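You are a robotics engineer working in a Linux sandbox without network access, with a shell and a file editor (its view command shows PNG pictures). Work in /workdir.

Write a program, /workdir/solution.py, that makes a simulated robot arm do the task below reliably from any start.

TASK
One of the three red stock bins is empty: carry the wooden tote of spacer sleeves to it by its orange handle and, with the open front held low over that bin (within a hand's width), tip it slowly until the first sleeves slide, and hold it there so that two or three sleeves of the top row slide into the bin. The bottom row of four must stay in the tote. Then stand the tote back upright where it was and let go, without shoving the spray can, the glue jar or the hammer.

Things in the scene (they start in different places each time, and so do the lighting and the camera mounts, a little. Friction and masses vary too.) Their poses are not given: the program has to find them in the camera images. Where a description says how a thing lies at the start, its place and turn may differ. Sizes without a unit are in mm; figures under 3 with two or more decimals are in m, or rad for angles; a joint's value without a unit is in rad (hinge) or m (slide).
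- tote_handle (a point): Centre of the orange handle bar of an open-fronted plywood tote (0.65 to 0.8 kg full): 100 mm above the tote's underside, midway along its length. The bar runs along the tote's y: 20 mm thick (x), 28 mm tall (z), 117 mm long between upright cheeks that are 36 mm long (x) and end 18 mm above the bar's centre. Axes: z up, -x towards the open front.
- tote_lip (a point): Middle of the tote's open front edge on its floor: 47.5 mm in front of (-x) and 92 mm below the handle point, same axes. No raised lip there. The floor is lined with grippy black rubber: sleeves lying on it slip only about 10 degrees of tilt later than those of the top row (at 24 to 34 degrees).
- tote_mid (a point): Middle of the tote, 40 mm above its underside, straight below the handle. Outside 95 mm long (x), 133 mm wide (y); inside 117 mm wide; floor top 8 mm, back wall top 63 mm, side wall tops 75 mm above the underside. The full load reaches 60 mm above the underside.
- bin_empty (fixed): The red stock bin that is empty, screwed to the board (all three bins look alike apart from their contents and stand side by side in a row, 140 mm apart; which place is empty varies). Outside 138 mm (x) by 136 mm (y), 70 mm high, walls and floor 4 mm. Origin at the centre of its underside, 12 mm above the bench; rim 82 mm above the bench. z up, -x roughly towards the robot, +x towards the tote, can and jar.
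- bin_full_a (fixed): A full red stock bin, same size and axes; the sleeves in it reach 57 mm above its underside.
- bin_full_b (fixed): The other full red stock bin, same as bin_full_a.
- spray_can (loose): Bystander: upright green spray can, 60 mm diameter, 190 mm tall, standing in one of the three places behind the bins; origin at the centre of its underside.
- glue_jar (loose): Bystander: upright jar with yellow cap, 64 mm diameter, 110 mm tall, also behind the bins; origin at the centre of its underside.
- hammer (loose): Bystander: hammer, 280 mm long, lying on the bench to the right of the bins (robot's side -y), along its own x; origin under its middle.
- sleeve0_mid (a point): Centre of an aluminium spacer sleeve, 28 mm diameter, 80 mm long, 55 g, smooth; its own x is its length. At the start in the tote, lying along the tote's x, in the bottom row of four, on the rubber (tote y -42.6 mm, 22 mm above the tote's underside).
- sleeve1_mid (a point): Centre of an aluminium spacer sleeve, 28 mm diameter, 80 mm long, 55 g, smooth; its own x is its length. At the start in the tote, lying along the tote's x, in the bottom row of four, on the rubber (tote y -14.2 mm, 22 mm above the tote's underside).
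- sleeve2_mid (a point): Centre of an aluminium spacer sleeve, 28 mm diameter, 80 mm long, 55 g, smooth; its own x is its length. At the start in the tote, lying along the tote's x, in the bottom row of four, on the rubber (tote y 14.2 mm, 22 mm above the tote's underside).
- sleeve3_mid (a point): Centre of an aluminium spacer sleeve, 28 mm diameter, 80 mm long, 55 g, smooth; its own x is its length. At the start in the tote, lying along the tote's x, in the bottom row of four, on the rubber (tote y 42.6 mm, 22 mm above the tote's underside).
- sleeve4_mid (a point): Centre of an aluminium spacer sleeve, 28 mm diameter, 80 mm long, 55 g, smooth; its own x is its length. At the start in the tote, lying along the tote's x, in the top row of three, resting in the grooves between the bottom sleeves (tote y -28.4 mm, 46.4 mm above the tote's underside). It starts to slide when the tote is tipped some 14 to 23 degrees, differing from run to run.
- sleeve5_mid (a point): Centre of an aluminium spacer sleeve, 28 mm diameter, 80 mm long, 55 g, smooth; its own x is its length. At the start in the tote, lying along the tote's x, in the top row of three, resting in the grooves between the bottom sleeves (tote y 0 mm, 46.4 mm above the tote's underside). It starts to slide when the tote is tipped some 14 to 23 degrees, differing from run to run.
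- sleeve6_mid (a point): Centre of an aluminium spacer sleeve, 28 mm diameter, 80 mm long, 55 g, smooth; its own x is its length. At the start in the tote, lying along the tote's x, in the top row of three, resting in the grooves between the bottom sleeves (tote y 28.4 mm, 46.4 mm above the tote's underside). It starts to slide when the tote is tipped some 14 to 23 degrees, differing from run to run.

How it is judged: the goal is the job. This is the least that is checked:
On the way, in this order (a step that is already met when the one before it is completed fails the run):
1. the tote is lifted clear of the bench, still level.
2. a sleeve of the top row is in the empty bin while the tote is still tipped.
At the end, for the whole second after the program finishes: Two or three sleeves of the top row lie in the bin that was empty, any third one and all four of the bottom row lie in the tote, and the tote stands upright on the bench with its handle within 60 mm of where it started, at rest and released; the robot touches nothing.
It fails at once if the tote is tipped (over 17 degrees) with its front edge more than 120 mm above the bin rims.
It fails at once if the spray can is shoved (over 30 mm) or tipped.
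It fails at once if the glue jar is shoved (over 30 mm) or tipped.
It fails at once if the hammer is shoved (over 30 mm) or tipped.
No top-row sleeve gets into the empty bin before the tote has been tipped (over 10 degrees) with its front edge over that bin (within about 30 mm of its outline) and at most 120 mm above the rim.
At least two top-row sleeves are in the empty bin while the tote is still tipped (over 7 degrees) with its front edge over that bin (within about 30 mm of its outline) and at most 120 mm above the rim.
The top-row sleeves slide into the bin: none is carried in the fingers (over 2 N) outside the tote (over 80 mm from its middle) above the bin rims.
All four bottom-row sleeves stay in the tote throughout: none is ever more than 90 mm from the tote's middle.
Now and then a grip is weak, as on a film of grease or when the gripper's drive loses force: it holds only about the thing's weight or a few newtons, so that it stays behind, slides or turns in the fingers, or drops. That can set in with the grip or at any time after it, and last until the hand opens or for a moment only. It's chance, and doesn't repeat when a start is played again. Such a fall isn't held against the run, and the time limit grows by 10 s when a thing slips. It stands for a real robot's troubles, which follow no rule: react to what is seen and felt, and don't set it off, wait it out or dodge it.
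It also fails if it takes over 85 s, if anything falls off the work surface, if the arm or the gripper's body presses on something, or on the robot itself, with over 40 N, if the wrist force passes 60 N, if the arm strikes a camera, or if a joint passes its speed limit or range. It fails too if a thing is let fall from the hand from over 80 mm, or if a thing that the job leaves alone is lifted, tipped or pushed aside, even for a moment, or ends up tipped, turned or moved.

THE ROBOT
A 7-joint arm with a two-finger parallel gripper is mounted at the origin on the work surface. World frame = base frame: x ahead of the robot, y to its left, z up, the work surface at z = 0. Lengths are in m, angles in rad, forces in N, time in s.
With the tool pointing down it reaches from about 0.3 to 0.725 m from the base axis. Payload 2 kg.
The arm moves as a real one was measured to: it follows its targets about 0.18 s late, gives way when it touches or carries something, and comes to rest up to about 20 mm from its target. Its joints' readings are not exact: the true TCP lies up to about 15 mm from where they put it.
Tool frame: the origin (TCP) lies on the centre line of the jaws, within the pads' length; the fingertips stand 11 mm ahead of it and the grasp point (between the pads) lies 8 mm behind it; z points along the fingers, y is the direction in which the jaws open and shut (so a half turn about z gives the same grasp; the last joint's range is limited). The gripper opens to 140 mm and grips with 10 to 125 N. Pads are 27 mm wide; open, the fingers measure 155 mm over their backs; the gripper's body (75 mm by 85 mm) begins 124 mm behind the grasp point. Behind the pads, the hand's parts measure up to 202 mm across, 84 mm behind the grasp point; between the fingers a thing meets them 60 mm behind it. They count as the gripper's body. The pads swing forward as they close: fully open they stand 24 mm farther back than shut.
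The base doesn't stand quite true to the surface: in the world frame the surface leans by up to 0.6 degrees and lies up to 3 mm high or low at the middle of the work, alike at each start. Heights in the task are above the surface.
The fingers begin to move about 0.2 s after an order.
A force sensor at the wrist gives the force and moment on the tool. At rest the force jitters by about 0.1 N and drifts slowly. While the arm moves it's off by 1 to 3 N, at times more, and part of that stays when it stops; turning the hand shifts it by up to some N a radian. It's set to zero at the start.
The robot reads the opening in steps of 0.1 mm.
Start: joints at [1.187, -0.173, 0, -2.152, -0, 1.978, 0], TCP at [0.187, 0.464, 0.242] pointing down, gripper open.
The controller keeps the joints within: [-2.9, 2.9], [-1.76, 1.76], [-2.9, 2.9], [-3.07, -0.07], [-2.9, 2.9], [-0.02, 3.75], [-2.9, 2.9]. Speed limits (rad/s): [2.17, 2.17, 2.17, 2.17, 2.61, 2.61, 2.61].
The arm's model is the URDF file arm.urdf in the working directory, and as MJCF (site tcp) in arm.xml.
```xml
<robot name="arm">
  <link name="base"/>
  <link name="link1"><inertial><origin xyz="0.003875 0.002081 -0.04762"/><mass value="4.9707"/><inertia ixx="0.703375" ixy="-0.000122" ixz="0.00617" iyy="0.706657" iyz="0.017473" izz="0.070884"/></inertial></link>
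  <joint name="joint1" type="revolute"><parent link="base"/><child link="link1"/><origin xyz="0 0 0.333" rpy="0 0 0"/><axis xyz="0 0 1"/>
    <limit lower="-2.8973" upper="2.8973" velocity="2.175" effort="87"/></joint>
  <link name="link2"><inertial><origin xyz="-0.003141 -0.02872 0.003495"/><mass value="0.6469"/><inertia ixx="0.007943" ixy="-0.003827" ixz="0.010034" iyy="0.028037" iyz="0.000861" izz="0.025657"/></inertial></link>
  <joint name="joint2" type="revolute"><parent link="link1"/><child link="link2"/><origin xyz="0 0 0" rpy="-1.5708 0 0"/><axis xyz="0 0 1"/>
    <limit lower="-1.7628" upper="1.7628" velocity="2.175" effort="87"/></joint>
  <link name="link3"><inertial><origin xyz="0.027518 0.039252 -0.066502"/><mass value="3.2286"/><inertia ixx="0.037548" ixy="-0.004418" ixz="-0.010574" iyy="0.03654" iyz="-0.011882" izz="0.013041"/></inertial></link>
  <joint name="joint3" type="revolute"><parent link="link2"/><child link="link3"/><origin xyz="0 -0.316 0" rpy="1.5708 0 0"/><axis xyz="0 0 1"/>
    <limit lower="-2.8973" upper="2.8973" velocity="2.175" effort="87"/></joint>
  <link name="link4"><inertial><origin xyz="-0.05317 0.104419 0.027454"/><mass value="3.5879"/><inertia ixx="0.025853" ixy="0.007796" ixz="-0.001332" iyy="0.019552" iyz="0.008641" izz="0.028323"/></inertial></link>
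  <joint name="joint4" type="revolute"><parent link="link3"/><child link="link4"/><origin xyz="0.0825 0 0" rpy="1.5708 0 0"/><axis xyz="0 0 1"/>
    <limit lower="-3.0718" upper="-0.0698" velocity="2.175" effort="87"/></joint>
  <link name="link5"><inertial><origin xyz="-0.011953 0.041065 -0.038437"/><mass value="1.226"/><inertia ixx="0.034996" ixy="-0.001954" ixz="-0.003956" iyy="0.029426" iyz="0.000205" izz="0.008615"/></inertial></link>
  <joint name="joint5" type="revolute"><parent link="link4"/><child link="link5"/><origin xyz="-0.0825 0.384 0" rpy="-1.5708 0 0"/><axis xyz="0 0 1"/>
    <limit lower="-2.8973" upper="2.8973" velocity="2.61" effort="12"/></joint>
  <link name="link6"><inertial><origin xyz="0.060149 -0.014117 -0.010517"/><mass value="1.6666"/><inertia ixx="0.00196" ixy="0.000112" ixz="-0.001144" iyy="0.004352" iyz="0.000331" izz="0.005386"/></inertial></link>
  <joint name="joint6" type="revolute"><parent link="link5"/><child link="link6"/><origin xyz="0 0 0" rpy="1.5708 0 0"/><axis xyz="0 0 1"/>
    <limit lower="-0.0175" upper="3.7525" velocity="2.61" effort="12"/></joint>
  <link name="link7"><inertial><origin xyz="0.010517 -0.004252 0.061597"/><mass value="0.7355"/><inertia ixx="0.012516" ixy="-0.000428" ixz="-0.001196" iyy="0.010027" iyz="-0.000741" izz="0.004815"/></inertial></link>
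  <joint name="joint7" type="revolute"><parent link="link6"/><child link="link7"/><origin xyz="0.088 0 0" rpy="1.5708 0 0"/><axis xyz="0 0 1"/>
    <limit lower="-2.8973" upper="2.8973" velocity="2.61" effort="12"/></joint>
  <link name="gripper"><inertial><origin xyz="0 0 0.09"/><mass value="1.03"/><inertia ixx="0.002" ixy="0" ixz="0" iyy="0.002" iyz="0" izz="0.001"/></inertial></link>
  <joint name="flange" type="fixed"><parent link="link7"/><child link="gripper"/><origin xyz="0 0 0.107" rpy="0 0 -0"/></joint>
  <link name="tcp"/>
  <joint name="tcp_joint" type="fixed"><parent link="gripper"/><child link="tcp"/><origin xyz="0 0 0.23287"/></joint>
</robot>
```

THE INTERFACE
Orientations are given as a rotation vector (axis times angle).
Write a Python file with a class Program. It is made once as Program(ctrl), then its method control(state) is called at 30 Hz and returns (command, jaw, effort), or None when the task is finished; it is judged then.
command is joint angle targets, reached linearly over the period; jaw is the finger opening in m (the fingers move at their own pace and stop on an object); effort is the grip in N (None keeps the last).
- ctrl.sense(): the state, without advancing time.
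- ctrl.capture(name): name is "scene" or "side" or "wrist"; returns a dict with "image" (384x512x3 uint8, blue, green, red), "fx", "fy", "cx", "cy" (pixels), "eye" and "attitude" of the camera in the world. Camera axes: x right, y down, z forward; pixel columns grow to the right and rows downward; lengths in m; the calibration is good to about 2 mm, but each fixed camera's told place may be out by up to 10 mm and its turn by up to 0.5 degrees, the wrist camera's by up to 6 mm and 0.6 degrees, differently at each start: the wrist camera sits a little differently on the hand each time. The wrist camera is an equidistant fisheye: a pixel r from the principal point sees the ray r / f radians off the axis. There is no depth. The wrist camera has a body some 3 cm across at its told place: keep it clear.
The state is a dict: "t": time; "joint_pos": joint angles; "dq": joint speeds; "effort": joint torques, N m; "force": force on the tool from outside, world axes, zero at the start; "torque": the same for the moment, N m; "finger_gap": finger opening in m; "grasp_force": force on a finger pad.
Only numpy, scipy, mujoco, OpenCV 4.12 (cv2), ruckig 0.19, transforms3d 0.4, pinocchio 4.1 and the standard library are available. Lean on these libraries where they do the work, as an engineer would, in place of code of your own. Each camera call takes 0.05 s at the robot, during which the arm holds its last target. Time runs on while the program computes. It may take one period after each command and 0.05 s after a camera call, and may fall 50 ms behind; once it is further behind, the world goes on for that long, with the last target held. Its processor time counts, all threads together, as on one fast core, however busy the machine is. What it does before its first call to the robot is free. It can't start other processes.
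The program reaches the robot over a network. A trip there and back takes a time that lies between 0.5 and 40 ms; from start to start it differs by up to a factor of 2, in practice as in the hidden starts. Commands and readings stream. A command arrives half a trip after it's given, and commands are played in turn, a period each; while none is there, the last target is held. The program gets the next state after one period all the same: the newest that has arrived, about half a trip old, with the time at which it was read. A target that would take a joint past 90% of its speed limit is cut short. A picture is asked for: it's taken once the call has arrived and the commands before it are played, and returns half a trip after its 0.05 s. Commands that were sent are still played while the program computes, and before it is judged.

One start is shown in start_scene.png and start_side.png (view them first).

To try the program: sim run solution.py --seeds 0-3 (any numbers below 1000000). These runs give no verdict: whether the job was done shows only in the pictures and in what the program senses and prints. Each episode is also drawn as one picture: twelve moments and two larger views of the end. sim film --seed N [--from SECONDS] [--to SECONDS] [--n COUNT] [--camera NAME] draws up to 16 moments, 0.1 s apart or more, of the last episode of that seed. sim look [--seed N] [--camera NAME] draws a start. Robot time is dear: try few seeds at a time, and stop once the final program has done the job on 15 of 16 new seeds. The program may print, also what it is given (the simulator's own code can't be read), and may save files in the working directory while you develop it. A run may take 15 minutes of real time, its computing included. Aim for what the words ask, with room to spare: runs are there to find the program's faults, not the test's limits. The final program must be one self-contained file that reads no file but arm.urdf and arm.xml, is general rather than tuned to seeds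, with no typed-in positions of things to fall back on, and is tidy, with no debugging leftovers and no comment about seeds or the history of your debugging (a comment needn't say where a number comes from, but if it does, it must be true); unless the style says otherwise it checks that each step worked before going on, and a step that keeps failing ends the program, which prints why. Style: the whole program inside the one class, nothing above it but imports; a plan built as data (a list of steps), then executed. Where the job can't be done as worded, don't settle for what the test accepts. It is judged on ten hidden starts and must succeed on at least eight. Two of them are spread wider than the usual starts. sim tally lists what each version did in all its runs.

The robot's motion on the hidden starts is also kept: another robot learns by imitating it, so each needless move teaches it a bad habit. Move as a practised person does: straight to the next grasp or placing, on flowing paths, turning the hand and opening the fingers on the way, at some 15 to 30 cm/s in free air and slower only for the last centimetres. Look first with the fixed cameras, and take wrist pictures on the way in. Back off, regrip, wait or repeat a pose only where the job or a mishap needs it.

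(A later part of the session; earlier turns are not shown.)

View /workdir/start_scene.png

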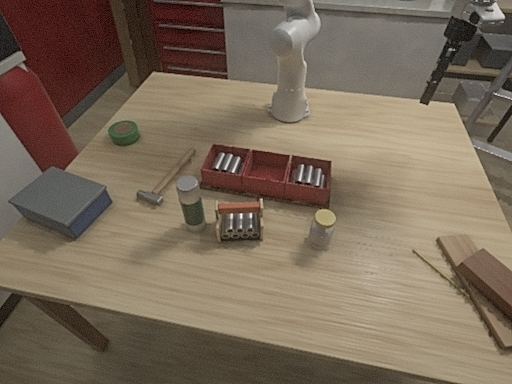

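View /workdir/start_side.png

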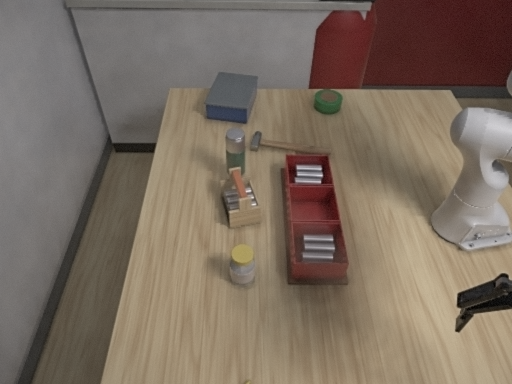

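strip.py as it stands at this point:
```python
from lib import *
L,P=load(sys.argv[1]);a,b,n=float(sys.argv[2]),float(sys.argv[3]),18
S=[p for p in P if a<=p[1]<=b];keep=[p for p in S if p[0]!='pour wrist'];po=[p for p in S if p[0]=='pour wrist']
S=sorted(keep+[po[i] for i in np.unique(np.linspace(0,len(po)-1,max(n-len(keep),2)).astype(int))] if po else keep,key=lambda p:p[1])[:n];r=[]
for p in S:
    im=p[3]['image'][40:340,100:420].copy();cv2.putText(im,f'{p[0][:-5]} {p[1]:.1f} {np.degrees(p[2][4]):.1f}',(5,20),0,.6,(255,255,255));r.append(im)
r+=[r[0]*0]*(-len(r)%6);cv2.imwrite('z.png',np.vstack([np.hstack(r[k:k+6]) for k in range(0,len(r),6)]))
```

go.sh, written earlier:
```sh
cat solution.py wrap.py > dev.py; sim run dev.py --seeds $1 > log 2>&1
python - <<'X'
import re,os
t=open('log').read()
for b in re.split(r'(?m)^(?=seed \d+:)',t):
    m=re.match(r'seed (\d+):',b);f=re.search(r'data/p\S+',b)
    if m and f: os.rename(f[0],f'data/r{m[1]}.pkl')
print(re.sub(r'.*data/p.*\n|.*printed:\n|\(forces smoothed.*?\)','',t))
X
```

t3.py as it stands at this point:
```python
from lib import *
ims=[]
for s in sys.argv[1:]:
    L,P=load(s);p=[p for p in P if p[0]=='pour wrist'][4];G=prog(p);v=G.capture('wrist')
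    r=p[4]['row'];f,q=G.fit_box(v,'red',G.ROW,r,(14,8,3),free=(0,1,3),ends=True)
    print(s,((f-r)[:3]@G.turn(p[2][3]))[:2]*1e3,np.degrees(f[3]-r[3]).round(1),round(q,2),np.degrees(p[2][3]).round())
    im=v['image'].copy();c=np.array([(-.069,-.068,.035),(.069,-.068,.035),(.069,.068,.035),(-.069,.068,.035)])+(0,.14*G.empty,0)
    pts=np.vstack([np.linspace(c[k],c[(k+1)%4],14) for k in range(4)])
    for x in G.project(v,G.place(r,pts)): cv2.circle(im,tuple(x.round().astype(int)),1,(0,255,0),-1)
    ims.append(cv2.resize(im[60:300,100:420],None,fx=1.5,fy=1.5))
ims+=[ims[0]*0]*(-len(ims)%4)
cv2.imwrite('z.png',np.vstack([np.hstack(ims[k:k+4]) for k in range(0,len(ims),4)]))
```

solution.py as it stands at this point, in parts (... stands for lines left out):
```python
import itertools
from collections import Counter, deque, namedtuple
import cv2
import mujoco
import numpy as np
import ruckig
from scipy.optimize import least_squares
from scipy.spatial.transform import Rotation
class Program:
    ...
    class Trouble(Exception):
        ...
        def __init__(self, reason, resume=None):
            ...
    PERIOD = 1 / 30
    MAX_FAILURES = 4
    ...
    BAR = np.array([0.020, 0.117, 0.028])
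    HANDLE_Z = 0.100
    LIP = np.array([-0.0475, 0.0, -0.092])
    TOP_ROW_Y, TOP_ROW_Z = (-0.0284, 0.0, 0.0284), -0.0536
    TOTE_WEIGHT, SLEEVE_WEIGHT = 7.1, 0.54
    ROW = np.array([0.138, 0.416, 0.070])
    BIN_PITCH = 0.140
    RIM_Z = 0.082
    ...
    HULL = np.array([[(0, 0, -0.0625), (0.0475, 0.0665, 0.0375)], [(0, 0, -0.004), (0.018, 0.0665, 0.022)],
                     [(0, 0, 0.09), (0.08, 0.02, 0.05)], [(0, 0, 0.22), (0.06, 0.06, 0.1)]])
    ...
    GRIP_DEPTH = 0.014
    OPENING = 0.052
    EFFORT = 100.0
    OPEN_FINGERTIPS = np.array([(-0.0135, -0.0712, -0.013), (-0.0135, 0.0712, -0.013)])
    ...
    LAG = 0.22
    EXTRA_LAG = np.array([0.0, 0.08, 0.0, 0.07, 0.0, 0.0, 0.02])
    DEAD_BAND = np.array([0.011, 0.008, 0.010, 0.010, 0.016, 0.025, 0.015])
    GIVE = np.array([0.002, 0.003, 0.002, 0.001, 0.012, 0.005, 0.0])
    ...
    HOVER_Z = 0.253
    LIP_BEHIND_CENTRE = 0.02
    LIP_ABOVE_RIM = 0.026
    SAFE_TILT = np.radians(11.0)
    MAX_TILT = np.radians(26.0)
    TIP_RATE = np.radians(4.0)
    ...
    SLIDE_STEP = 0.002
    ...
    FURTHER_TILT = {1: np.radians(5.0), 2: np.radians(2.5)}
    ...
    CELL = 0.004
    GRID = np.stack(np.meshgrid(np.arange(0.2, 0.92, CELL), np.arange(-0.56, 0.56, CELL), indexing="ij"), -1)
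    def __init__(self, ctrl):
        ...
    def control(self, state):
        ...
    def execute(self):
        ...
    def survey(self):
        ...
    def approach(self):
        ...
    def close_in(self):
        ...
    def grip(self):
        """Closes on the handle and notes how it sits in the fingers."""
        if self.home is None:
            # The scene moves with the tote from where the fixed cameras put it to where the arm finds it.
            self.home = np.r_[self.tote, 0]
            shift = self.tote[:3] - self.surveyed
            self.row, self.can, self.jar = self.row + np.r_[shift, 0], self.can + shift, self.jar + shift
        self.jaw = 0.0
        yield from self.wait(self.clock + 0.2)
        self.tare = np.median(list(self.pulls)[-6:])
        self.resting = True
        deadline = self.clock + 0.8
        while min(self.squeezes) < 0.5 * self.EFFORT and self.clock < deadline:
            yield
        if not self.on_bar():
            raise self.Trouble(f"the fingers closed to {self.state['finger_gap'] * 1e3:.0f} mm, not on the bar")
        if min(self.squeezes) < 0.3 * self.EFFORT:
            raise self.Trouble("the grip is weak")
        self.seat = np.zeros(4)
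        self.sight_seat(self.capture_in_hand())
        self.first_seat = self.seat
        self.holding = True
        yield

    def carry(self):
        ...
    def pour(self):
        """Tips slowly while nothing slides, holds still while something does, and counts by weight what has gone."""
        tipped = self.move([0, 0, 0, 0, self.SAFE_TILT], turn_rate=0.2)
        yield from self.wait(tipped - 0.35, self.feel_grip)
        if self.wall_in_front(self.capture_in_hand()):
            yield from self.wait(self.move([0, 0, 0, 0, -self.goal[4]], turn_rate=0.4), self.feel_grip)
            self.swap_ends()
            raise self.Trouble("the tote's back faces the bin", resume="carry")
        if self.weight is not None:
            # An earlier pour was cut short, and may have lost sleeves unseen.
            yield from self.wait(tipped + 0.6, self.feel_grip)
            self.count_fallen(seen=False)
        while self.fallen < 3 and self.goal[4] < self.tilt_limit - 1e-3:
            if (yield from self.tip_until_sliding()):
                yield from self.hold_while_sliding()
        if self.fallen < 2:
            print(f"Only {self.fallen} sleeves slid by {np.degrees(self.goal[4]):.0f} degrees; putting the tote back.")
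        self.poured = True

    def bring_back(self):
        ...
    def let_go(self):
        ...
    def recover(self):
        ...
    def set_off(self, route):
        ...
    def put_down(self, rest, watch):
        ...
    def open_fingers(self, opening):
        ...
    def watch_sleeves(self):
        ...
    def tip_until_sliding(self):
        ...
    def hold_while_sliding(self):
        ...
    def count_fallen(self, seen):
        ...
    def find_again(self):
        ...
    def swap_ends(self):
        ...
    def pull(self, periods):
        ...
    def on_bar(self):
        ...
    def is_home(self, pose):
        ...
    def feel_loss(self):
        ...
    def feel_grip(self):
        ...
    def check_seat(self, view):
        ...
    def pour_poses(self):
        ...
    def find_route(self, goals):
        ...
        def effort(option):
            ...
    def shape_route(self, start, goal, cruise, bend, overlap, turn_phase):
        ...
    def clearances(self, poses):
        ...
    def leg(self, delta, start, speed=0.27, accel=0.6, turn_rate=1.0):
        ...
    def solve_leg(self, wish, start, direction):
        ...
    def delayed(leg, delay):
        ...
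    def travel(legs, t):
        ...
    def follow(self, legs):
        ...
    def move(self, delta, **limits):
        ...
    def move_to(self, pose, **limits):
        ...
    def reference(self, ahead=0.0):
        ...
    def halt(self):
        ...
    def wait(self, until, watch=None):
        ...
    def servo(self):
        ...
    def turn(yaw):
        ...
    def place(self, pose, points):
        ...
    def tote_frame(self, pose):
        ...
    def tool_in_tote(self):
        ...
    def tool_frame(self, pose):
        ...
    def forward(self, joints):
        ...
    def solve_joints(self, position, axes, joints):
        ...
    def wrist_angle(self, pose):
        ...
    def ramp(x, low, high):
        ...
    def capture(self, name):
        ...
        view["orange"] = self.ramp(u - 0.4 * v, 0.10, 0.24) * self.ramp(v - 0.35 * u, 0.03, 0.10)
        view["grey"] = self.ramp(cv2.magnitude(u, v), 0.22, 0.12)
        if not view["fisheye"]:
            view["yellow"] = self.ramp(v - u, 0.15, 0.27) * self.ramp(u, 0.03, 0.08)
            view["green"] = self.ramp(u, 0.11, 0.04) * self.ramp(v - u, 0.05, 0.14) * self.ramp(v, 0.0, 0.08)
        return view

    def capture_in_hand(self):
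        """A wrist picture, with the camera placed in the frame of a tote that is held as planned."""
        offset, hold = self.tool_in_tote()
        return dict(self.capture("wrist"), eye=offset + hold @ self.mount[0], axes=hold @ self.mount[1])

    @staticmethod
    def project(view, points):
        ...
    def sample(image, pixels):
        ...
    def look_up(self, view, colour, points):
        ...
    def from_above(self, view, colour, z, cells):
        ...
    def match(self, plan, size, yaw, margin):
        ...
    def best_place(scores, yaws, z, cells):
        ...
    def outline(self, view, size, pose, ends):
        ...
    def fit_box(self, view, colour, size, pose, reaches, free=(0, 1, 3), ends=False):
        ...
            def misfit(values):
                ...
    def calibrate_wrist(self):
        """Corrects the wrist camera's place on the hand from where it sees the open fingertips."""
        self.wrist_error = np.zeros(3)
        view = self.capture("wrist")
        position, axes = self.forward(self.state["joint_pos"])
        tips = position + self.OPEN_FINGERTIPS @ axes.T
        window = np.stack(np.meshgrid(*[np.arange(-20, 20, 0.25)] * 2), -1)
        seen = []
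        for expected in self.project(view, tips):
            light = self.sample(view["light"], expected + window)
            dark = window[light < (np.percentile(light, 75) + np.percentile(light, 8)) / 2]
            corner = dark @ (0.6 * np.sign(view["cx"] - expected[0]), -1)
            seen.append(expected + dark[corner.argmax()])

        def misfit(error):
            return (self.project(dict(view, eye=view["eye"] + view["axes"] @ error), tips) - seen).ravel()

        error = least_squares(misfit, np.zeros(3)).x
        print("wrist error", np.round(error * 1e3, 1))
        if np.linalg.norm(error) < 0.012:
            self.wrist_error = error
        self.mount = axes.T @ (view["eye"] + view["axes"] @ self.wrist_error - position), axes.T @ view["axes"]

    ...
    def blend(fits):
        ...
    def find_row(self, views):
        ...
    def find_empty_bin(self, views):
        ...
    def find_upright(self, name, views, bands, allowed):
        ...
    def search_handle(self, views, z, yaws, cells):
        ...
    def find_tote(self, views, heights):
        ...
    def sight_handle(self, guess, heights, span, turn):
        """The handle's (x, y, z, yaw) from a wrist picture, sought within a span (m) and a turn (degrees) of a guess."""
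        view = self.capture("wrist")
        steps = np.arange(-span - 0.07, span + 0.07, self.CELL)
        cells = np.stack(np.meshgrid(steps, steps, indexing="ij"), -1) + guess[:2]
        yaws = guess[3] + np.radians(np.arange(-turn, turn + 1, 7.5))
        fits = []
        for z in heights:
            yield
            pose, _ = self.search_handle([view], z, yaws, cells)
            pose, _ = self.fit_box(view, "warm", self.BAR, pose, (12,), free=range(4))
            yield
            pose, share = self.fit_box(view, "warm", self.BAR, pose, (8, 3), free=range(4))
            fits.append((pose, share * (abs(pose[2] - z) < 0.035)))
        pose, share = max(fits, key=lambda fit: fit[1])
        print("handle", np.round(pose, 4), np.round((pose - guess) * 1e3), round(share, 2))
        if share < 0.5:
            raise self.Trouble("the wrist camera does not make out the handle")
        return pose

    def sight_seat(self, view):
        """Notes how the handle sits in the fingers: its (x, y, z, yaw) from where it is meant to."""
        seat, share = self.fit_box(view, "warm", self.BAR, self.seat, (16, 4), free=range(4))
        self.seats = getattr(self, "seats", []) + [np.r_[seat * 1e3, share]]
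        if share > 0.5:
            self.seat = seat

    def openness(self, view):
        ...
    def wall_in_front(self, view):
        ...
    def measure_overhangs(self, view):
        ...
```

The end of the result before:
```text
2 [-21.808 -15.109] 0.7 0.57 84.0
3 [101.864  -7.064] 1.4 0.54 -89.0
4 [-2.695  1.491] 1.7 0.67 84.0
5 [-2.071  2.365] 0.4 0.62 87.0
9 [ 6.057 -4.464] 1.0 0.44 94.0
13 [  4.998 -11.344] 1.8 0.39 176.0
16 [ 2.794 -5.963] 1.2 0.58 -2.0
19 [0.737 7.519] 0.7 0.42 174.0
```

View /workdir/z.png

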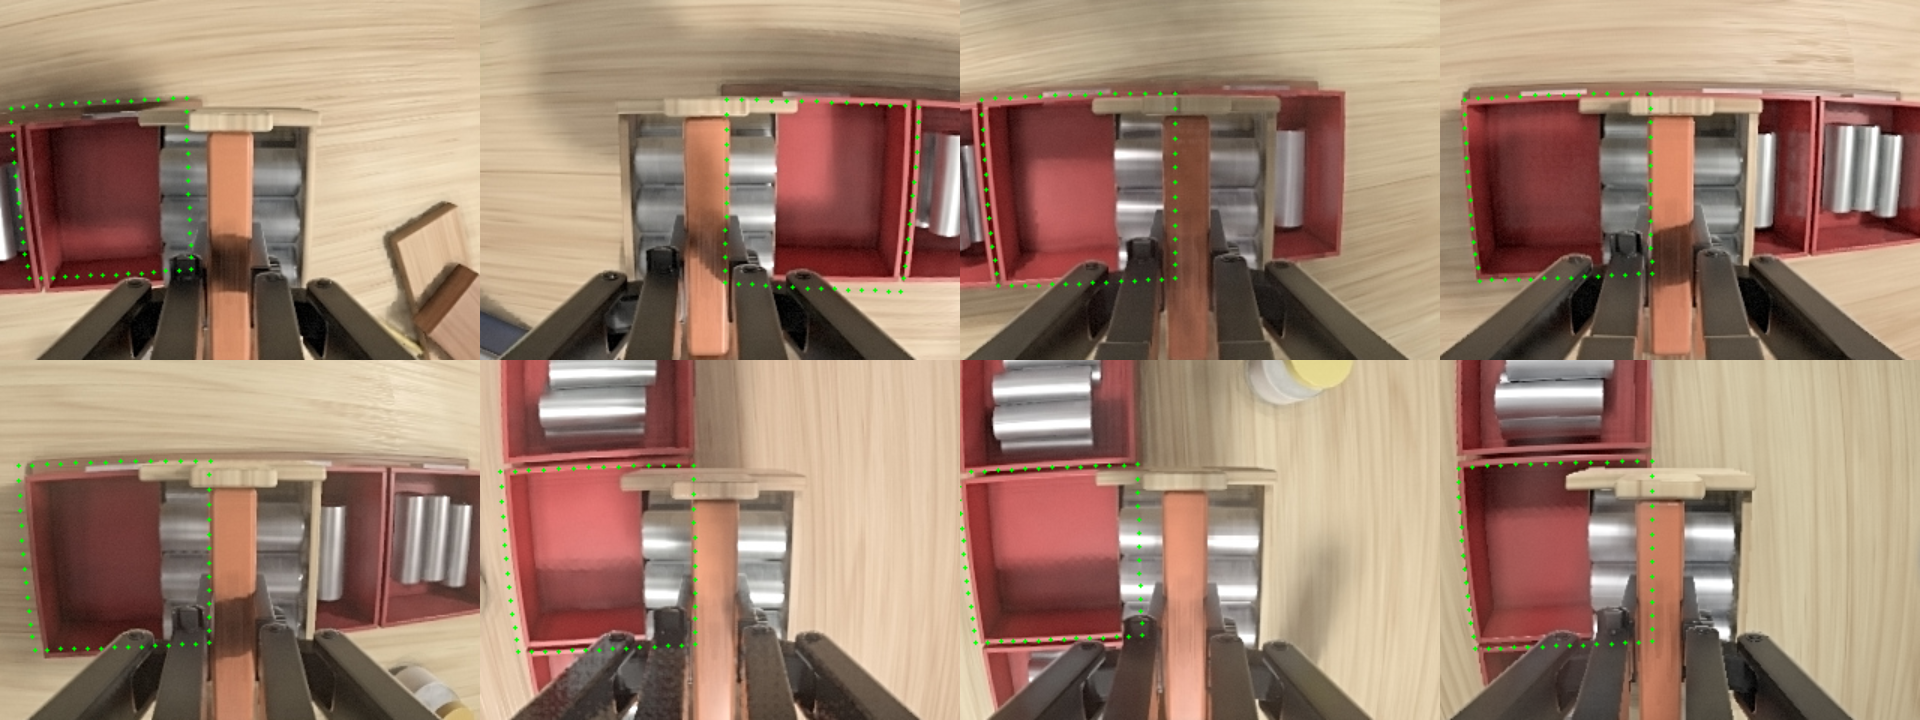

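```bash
cd /workdir; python - <<'E'
s=open('solution.py').read()
def rep(a,b):
    global s
    assert s.count(a)==1,a;s=s.replace(a,b)
rep('''        if self.wall_in_front(self.capture_in_hand()):''','''        view = self.capture("wrist")
        if self.wall_in_front(self.in_hand(view)):''')
rep('''        if self.weight is not None:
''','''        yield
        self.move(np.r_[self.sight_row(view), 0], speed=0.05)
        if self.weight is not None:
''')
rep('''    def capture_in_hand(self):
        """A wrist picture, with the camera placed in the frame of a tote that is held as planned."""''','''    def in_hand(self, view):
        """A wrist view with its camera placed in the frame of a tote that is held as planned."""''')
rep('dict(self.capture("wrist"), eye=offset','dict(view, eye=offset')
s=s.replace('self.capture_in_hand()','self.in_hand(self.capture("wrist"))')
rep('''    def sight_seat(self, view):''','''    def sight_row(self, view):
        """Corrects the row's place from its long edges in a wrist picture, and returns the correction."""
        row, share = self.fit_box(view, "red", self.ROW, self.row, (16, 6, 3), free=[0], ends=True)
        shift = row - self.row
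        print("row", round(shift[0] * 1e3, 1), round(share, 2))
        if share < 0.15 or abs(shift[0]) > 0.025:
            return np.zeros(4)
        self.row = row
        return shift

    def sight_seat(self, view):''')
open('solution.py','w').write(s)
t=open('t3.py').read().replace("[4];G=prog","[0];G=prog").replace("f,q=G.fit_box(v,'red',G.ROW,r,(14,8,3),free=(0,1,3),ends=True)","t=time.process_time();G.sight_row(v);r=f=G.row;q=time.process_time()-t")
open('t3.py','w').write(t)
E
python t3.py 2 3 4 5 9 13 16 19
```

View /workdir/z.png

```text
row 14.9 0.46
2 [0. 0.] 0.0 0.02 84.0
row -7.8 0.36
3 [0. 0.] 0.0 0.02 -89.0
row -0.4 0.39
4 [0. 0.] 0.0 0.02 84.0
row -2.6 0.37
5 [0. 0.] 0.0 0.01 87.0
row 0.8 0.26
9 [0. 0.] 0.0 0.02 94.0
row -2.9 0.16
13 [0. 0.] 0.0 0.02 176.0
row 2.4 0.22
16 [0. 0.] 0.0 0.02 -2.0
row -0.1 0.32
19 [0. 0.] 0.0 0.01 174.0
```

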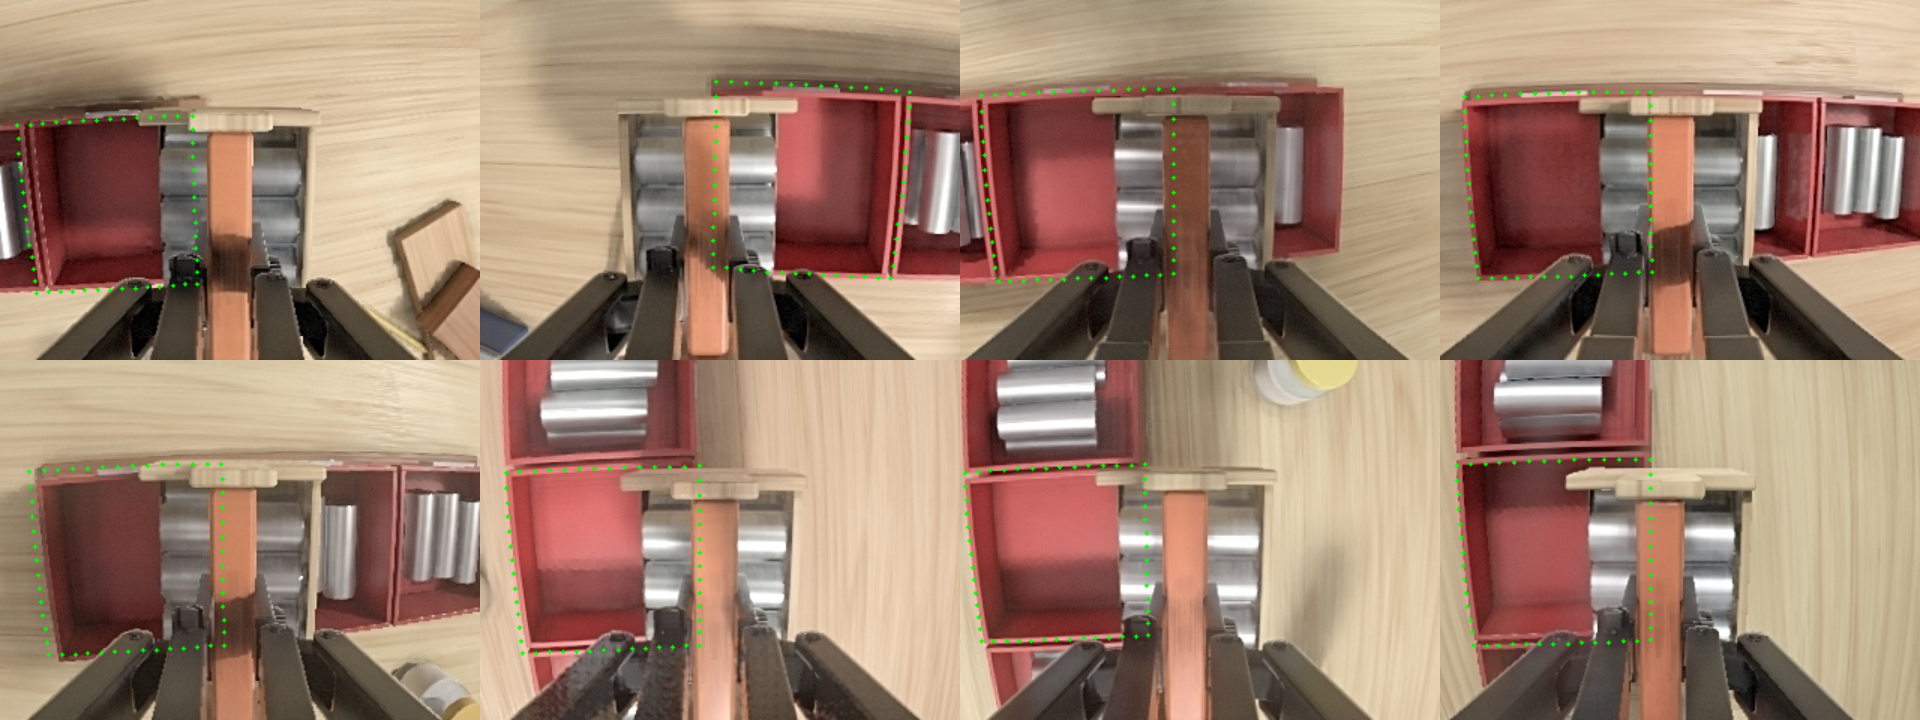

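```bash
cd /workdir; sed -i 's/if share < 0.15 or abs(shift\[0\]) > 0.025:/if share < 0.15 or not 0.003 < abs(shift[0]) < 0.025:/' solution.py; bash go.sh 6 "('pour',2.5,12)"; bash go.sh 1 "('pour',2.0,1)"; bash go.sh 23 "('bring back',1.6,15)"; python strip.py 6 9 40; cp z.png z2.png;  python strip.py 23 17 40
```

View /workdir/z2.png

View /workdir/z.png

```text
seed 6: ran (25.82 s, 0.19 s of it while the program computed)
  peaks : {'wrist_N': 9.73, 'joint_speed': 0.48}
    wrist error [-0.9 -1.   3.6]
    front [np.float64(0.27), np.float64(-0.0)]
    handle [ 0.6846  0.1544  0.1136 -0.0167] [  9. -10.  14.   6.] 0.94
    route (36, np.float64(-1.4495500691746768), 0.0, (0.15, -0.11), 0.55, 0, array([0.04318857, 0.08178917, 0.018     ]))
    row -2.7 0.2
    FAULT 10.8167
    11.2 s, pour: the tote's weight is off the hand
    13.2 s, grip: the fingers closed to 0 mm, not on the bar
    handle [ 0.6674 -0.2419  0.0839  0.0394] [ 114.  -13. -182.   81.] 0.64
    handle [ 0.6702 -0.2433  0.1834  0.0314] [ 3. -1. 99. -8.] 0.0
    16.5 s, approach: the wrist camera does not make out the handle
    handle [ 0.6724 -0.2427  0.1678  0.015 ] [  5.  -1. -58. -24.] 0.58
    19.3 s, grip: the fingers closed to 0 mm, not on the bar
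    handle [ 0.6729 -0.2418  0.148   0.0199] [  1.   1. -20.   5.] 0.58
    21.9 s, grip: the fingers closed to 0 mm, not on the bar
    handle [ 0.6727 -0.2403  0.143   0.0186] [-0.  1. -5. -1.] 0.56
    24.3 s, grip: the fingers closed to 0 mm, not on the bar
    Giving up: 'grip' keeps failing.
    seats [-1.2  0.7 -3.1 39.5  0.8] [  -2.3 -121.6   -3.8  -51.9    0. ] [ 4.3  4.5 54.8 44.7  0.9]
seed 6 drawn, picture: /workdir/pics/film_43_6.png
1 run

seed 1: ran (27.62 s, 0.09 s of it while the program computed)
  peaks : {'wrist_N': 9.55, 'joint_speed': 0.43}
    wrist error [ 5.1 -2.  -0.6]
    front [np.float64(-0.21), np.float64(-0.13)]
    handle [0.624  0.052  0.1112 0.6858] [ 8. -5. 11. 51.] 0.92
    route (0, np.float64(-32.61493074633937), 0.0, None, 0.55, 0, array([0.03910152, 0.13297277, 0.018     ]))
    row 0.6 0.35
    FAULT 8.9917
    lost 2.36 True 21.9 15.9
    lost -0.03 False 23.9 17.9
    lost -0.02 False 24.1 19.1
    route (0, np.float64(32.61493074633935), 0.0, None, 0.55, 0, array([0.03908524, 0.13297277, 0.02599712]))
    handle [0.6245 0.0536 0.111  0.6944] [ 1.  2. -0.  9.] 0.97
    Finished: 2 sleeves poured by weight, and the tote is back.
    seats [ 0.4  2.5 -1.2  9.6  0.9] [-0.3  2.5 -4.4 -9.5  0.6] [ 0.6  2.7 -1.2  9.6  0.9]
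seed 1 drawn, picture: /workdir/pics/film_44_1.png
1 run

seed 23: ran (26.53 s, 0.09 s of it while the program computed)
  peaks : {'wrist_N': 10.05, 'joint_speed': 0.56}
    wrist error [-0.1 -2.3  3.7]
    front [np.float64(0.28), np.float64(0.0)]
    handle [0.6834 0.0883 0.1102 0.0598] [11. -7. 10.  6.] 0.97
    route (36, np.float64(-8.332709648671141), 0.0, (0.15, -0.11), 0.55, 0, array([0.10253402, 0.03153953, 0.018     ]))
    row -1.1 0.41
    lost 2.69 True 17.5 13.6
    route (39, np.float64(8.332709648671141), 0.0, (0.5, 0.11), 0.55, 0, array([0.11007454, 0.02680656, 0.026     ]))
    FAULT 15.325
    15.8 s, bring back: the tote's weight is off the hand
    handle [0.5062 0.05   0.1756 0.0024] [-107.  -26.  -47.  -60.] 0.78
    handle [0.5128 0.0528 0.1901 0.009 ] [ 7.  3. 15.  7.] 1.0
    route (6, np.float64(2.91337937750958), 0.03, None, 0.55, 0, array([ 0.13503973,  0.03153953, -0.00171245]))
    handle [0.6861 0.0849 0.1087 0.0571] [ 3. -3. -1. -3.] 1.0
    Finished: 3 sleeves poured by weight, and the tote is back.
    seats [ 0.5  1.4 -4.4 -7.2  0.8] [  0.4  -1.4  -4.8 -25.    0.7] [1.4 1.6 0.4 8.7 0.8]
seed 23 drawn, picture: /workdir/pics/film_45_23.png
1 run
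```

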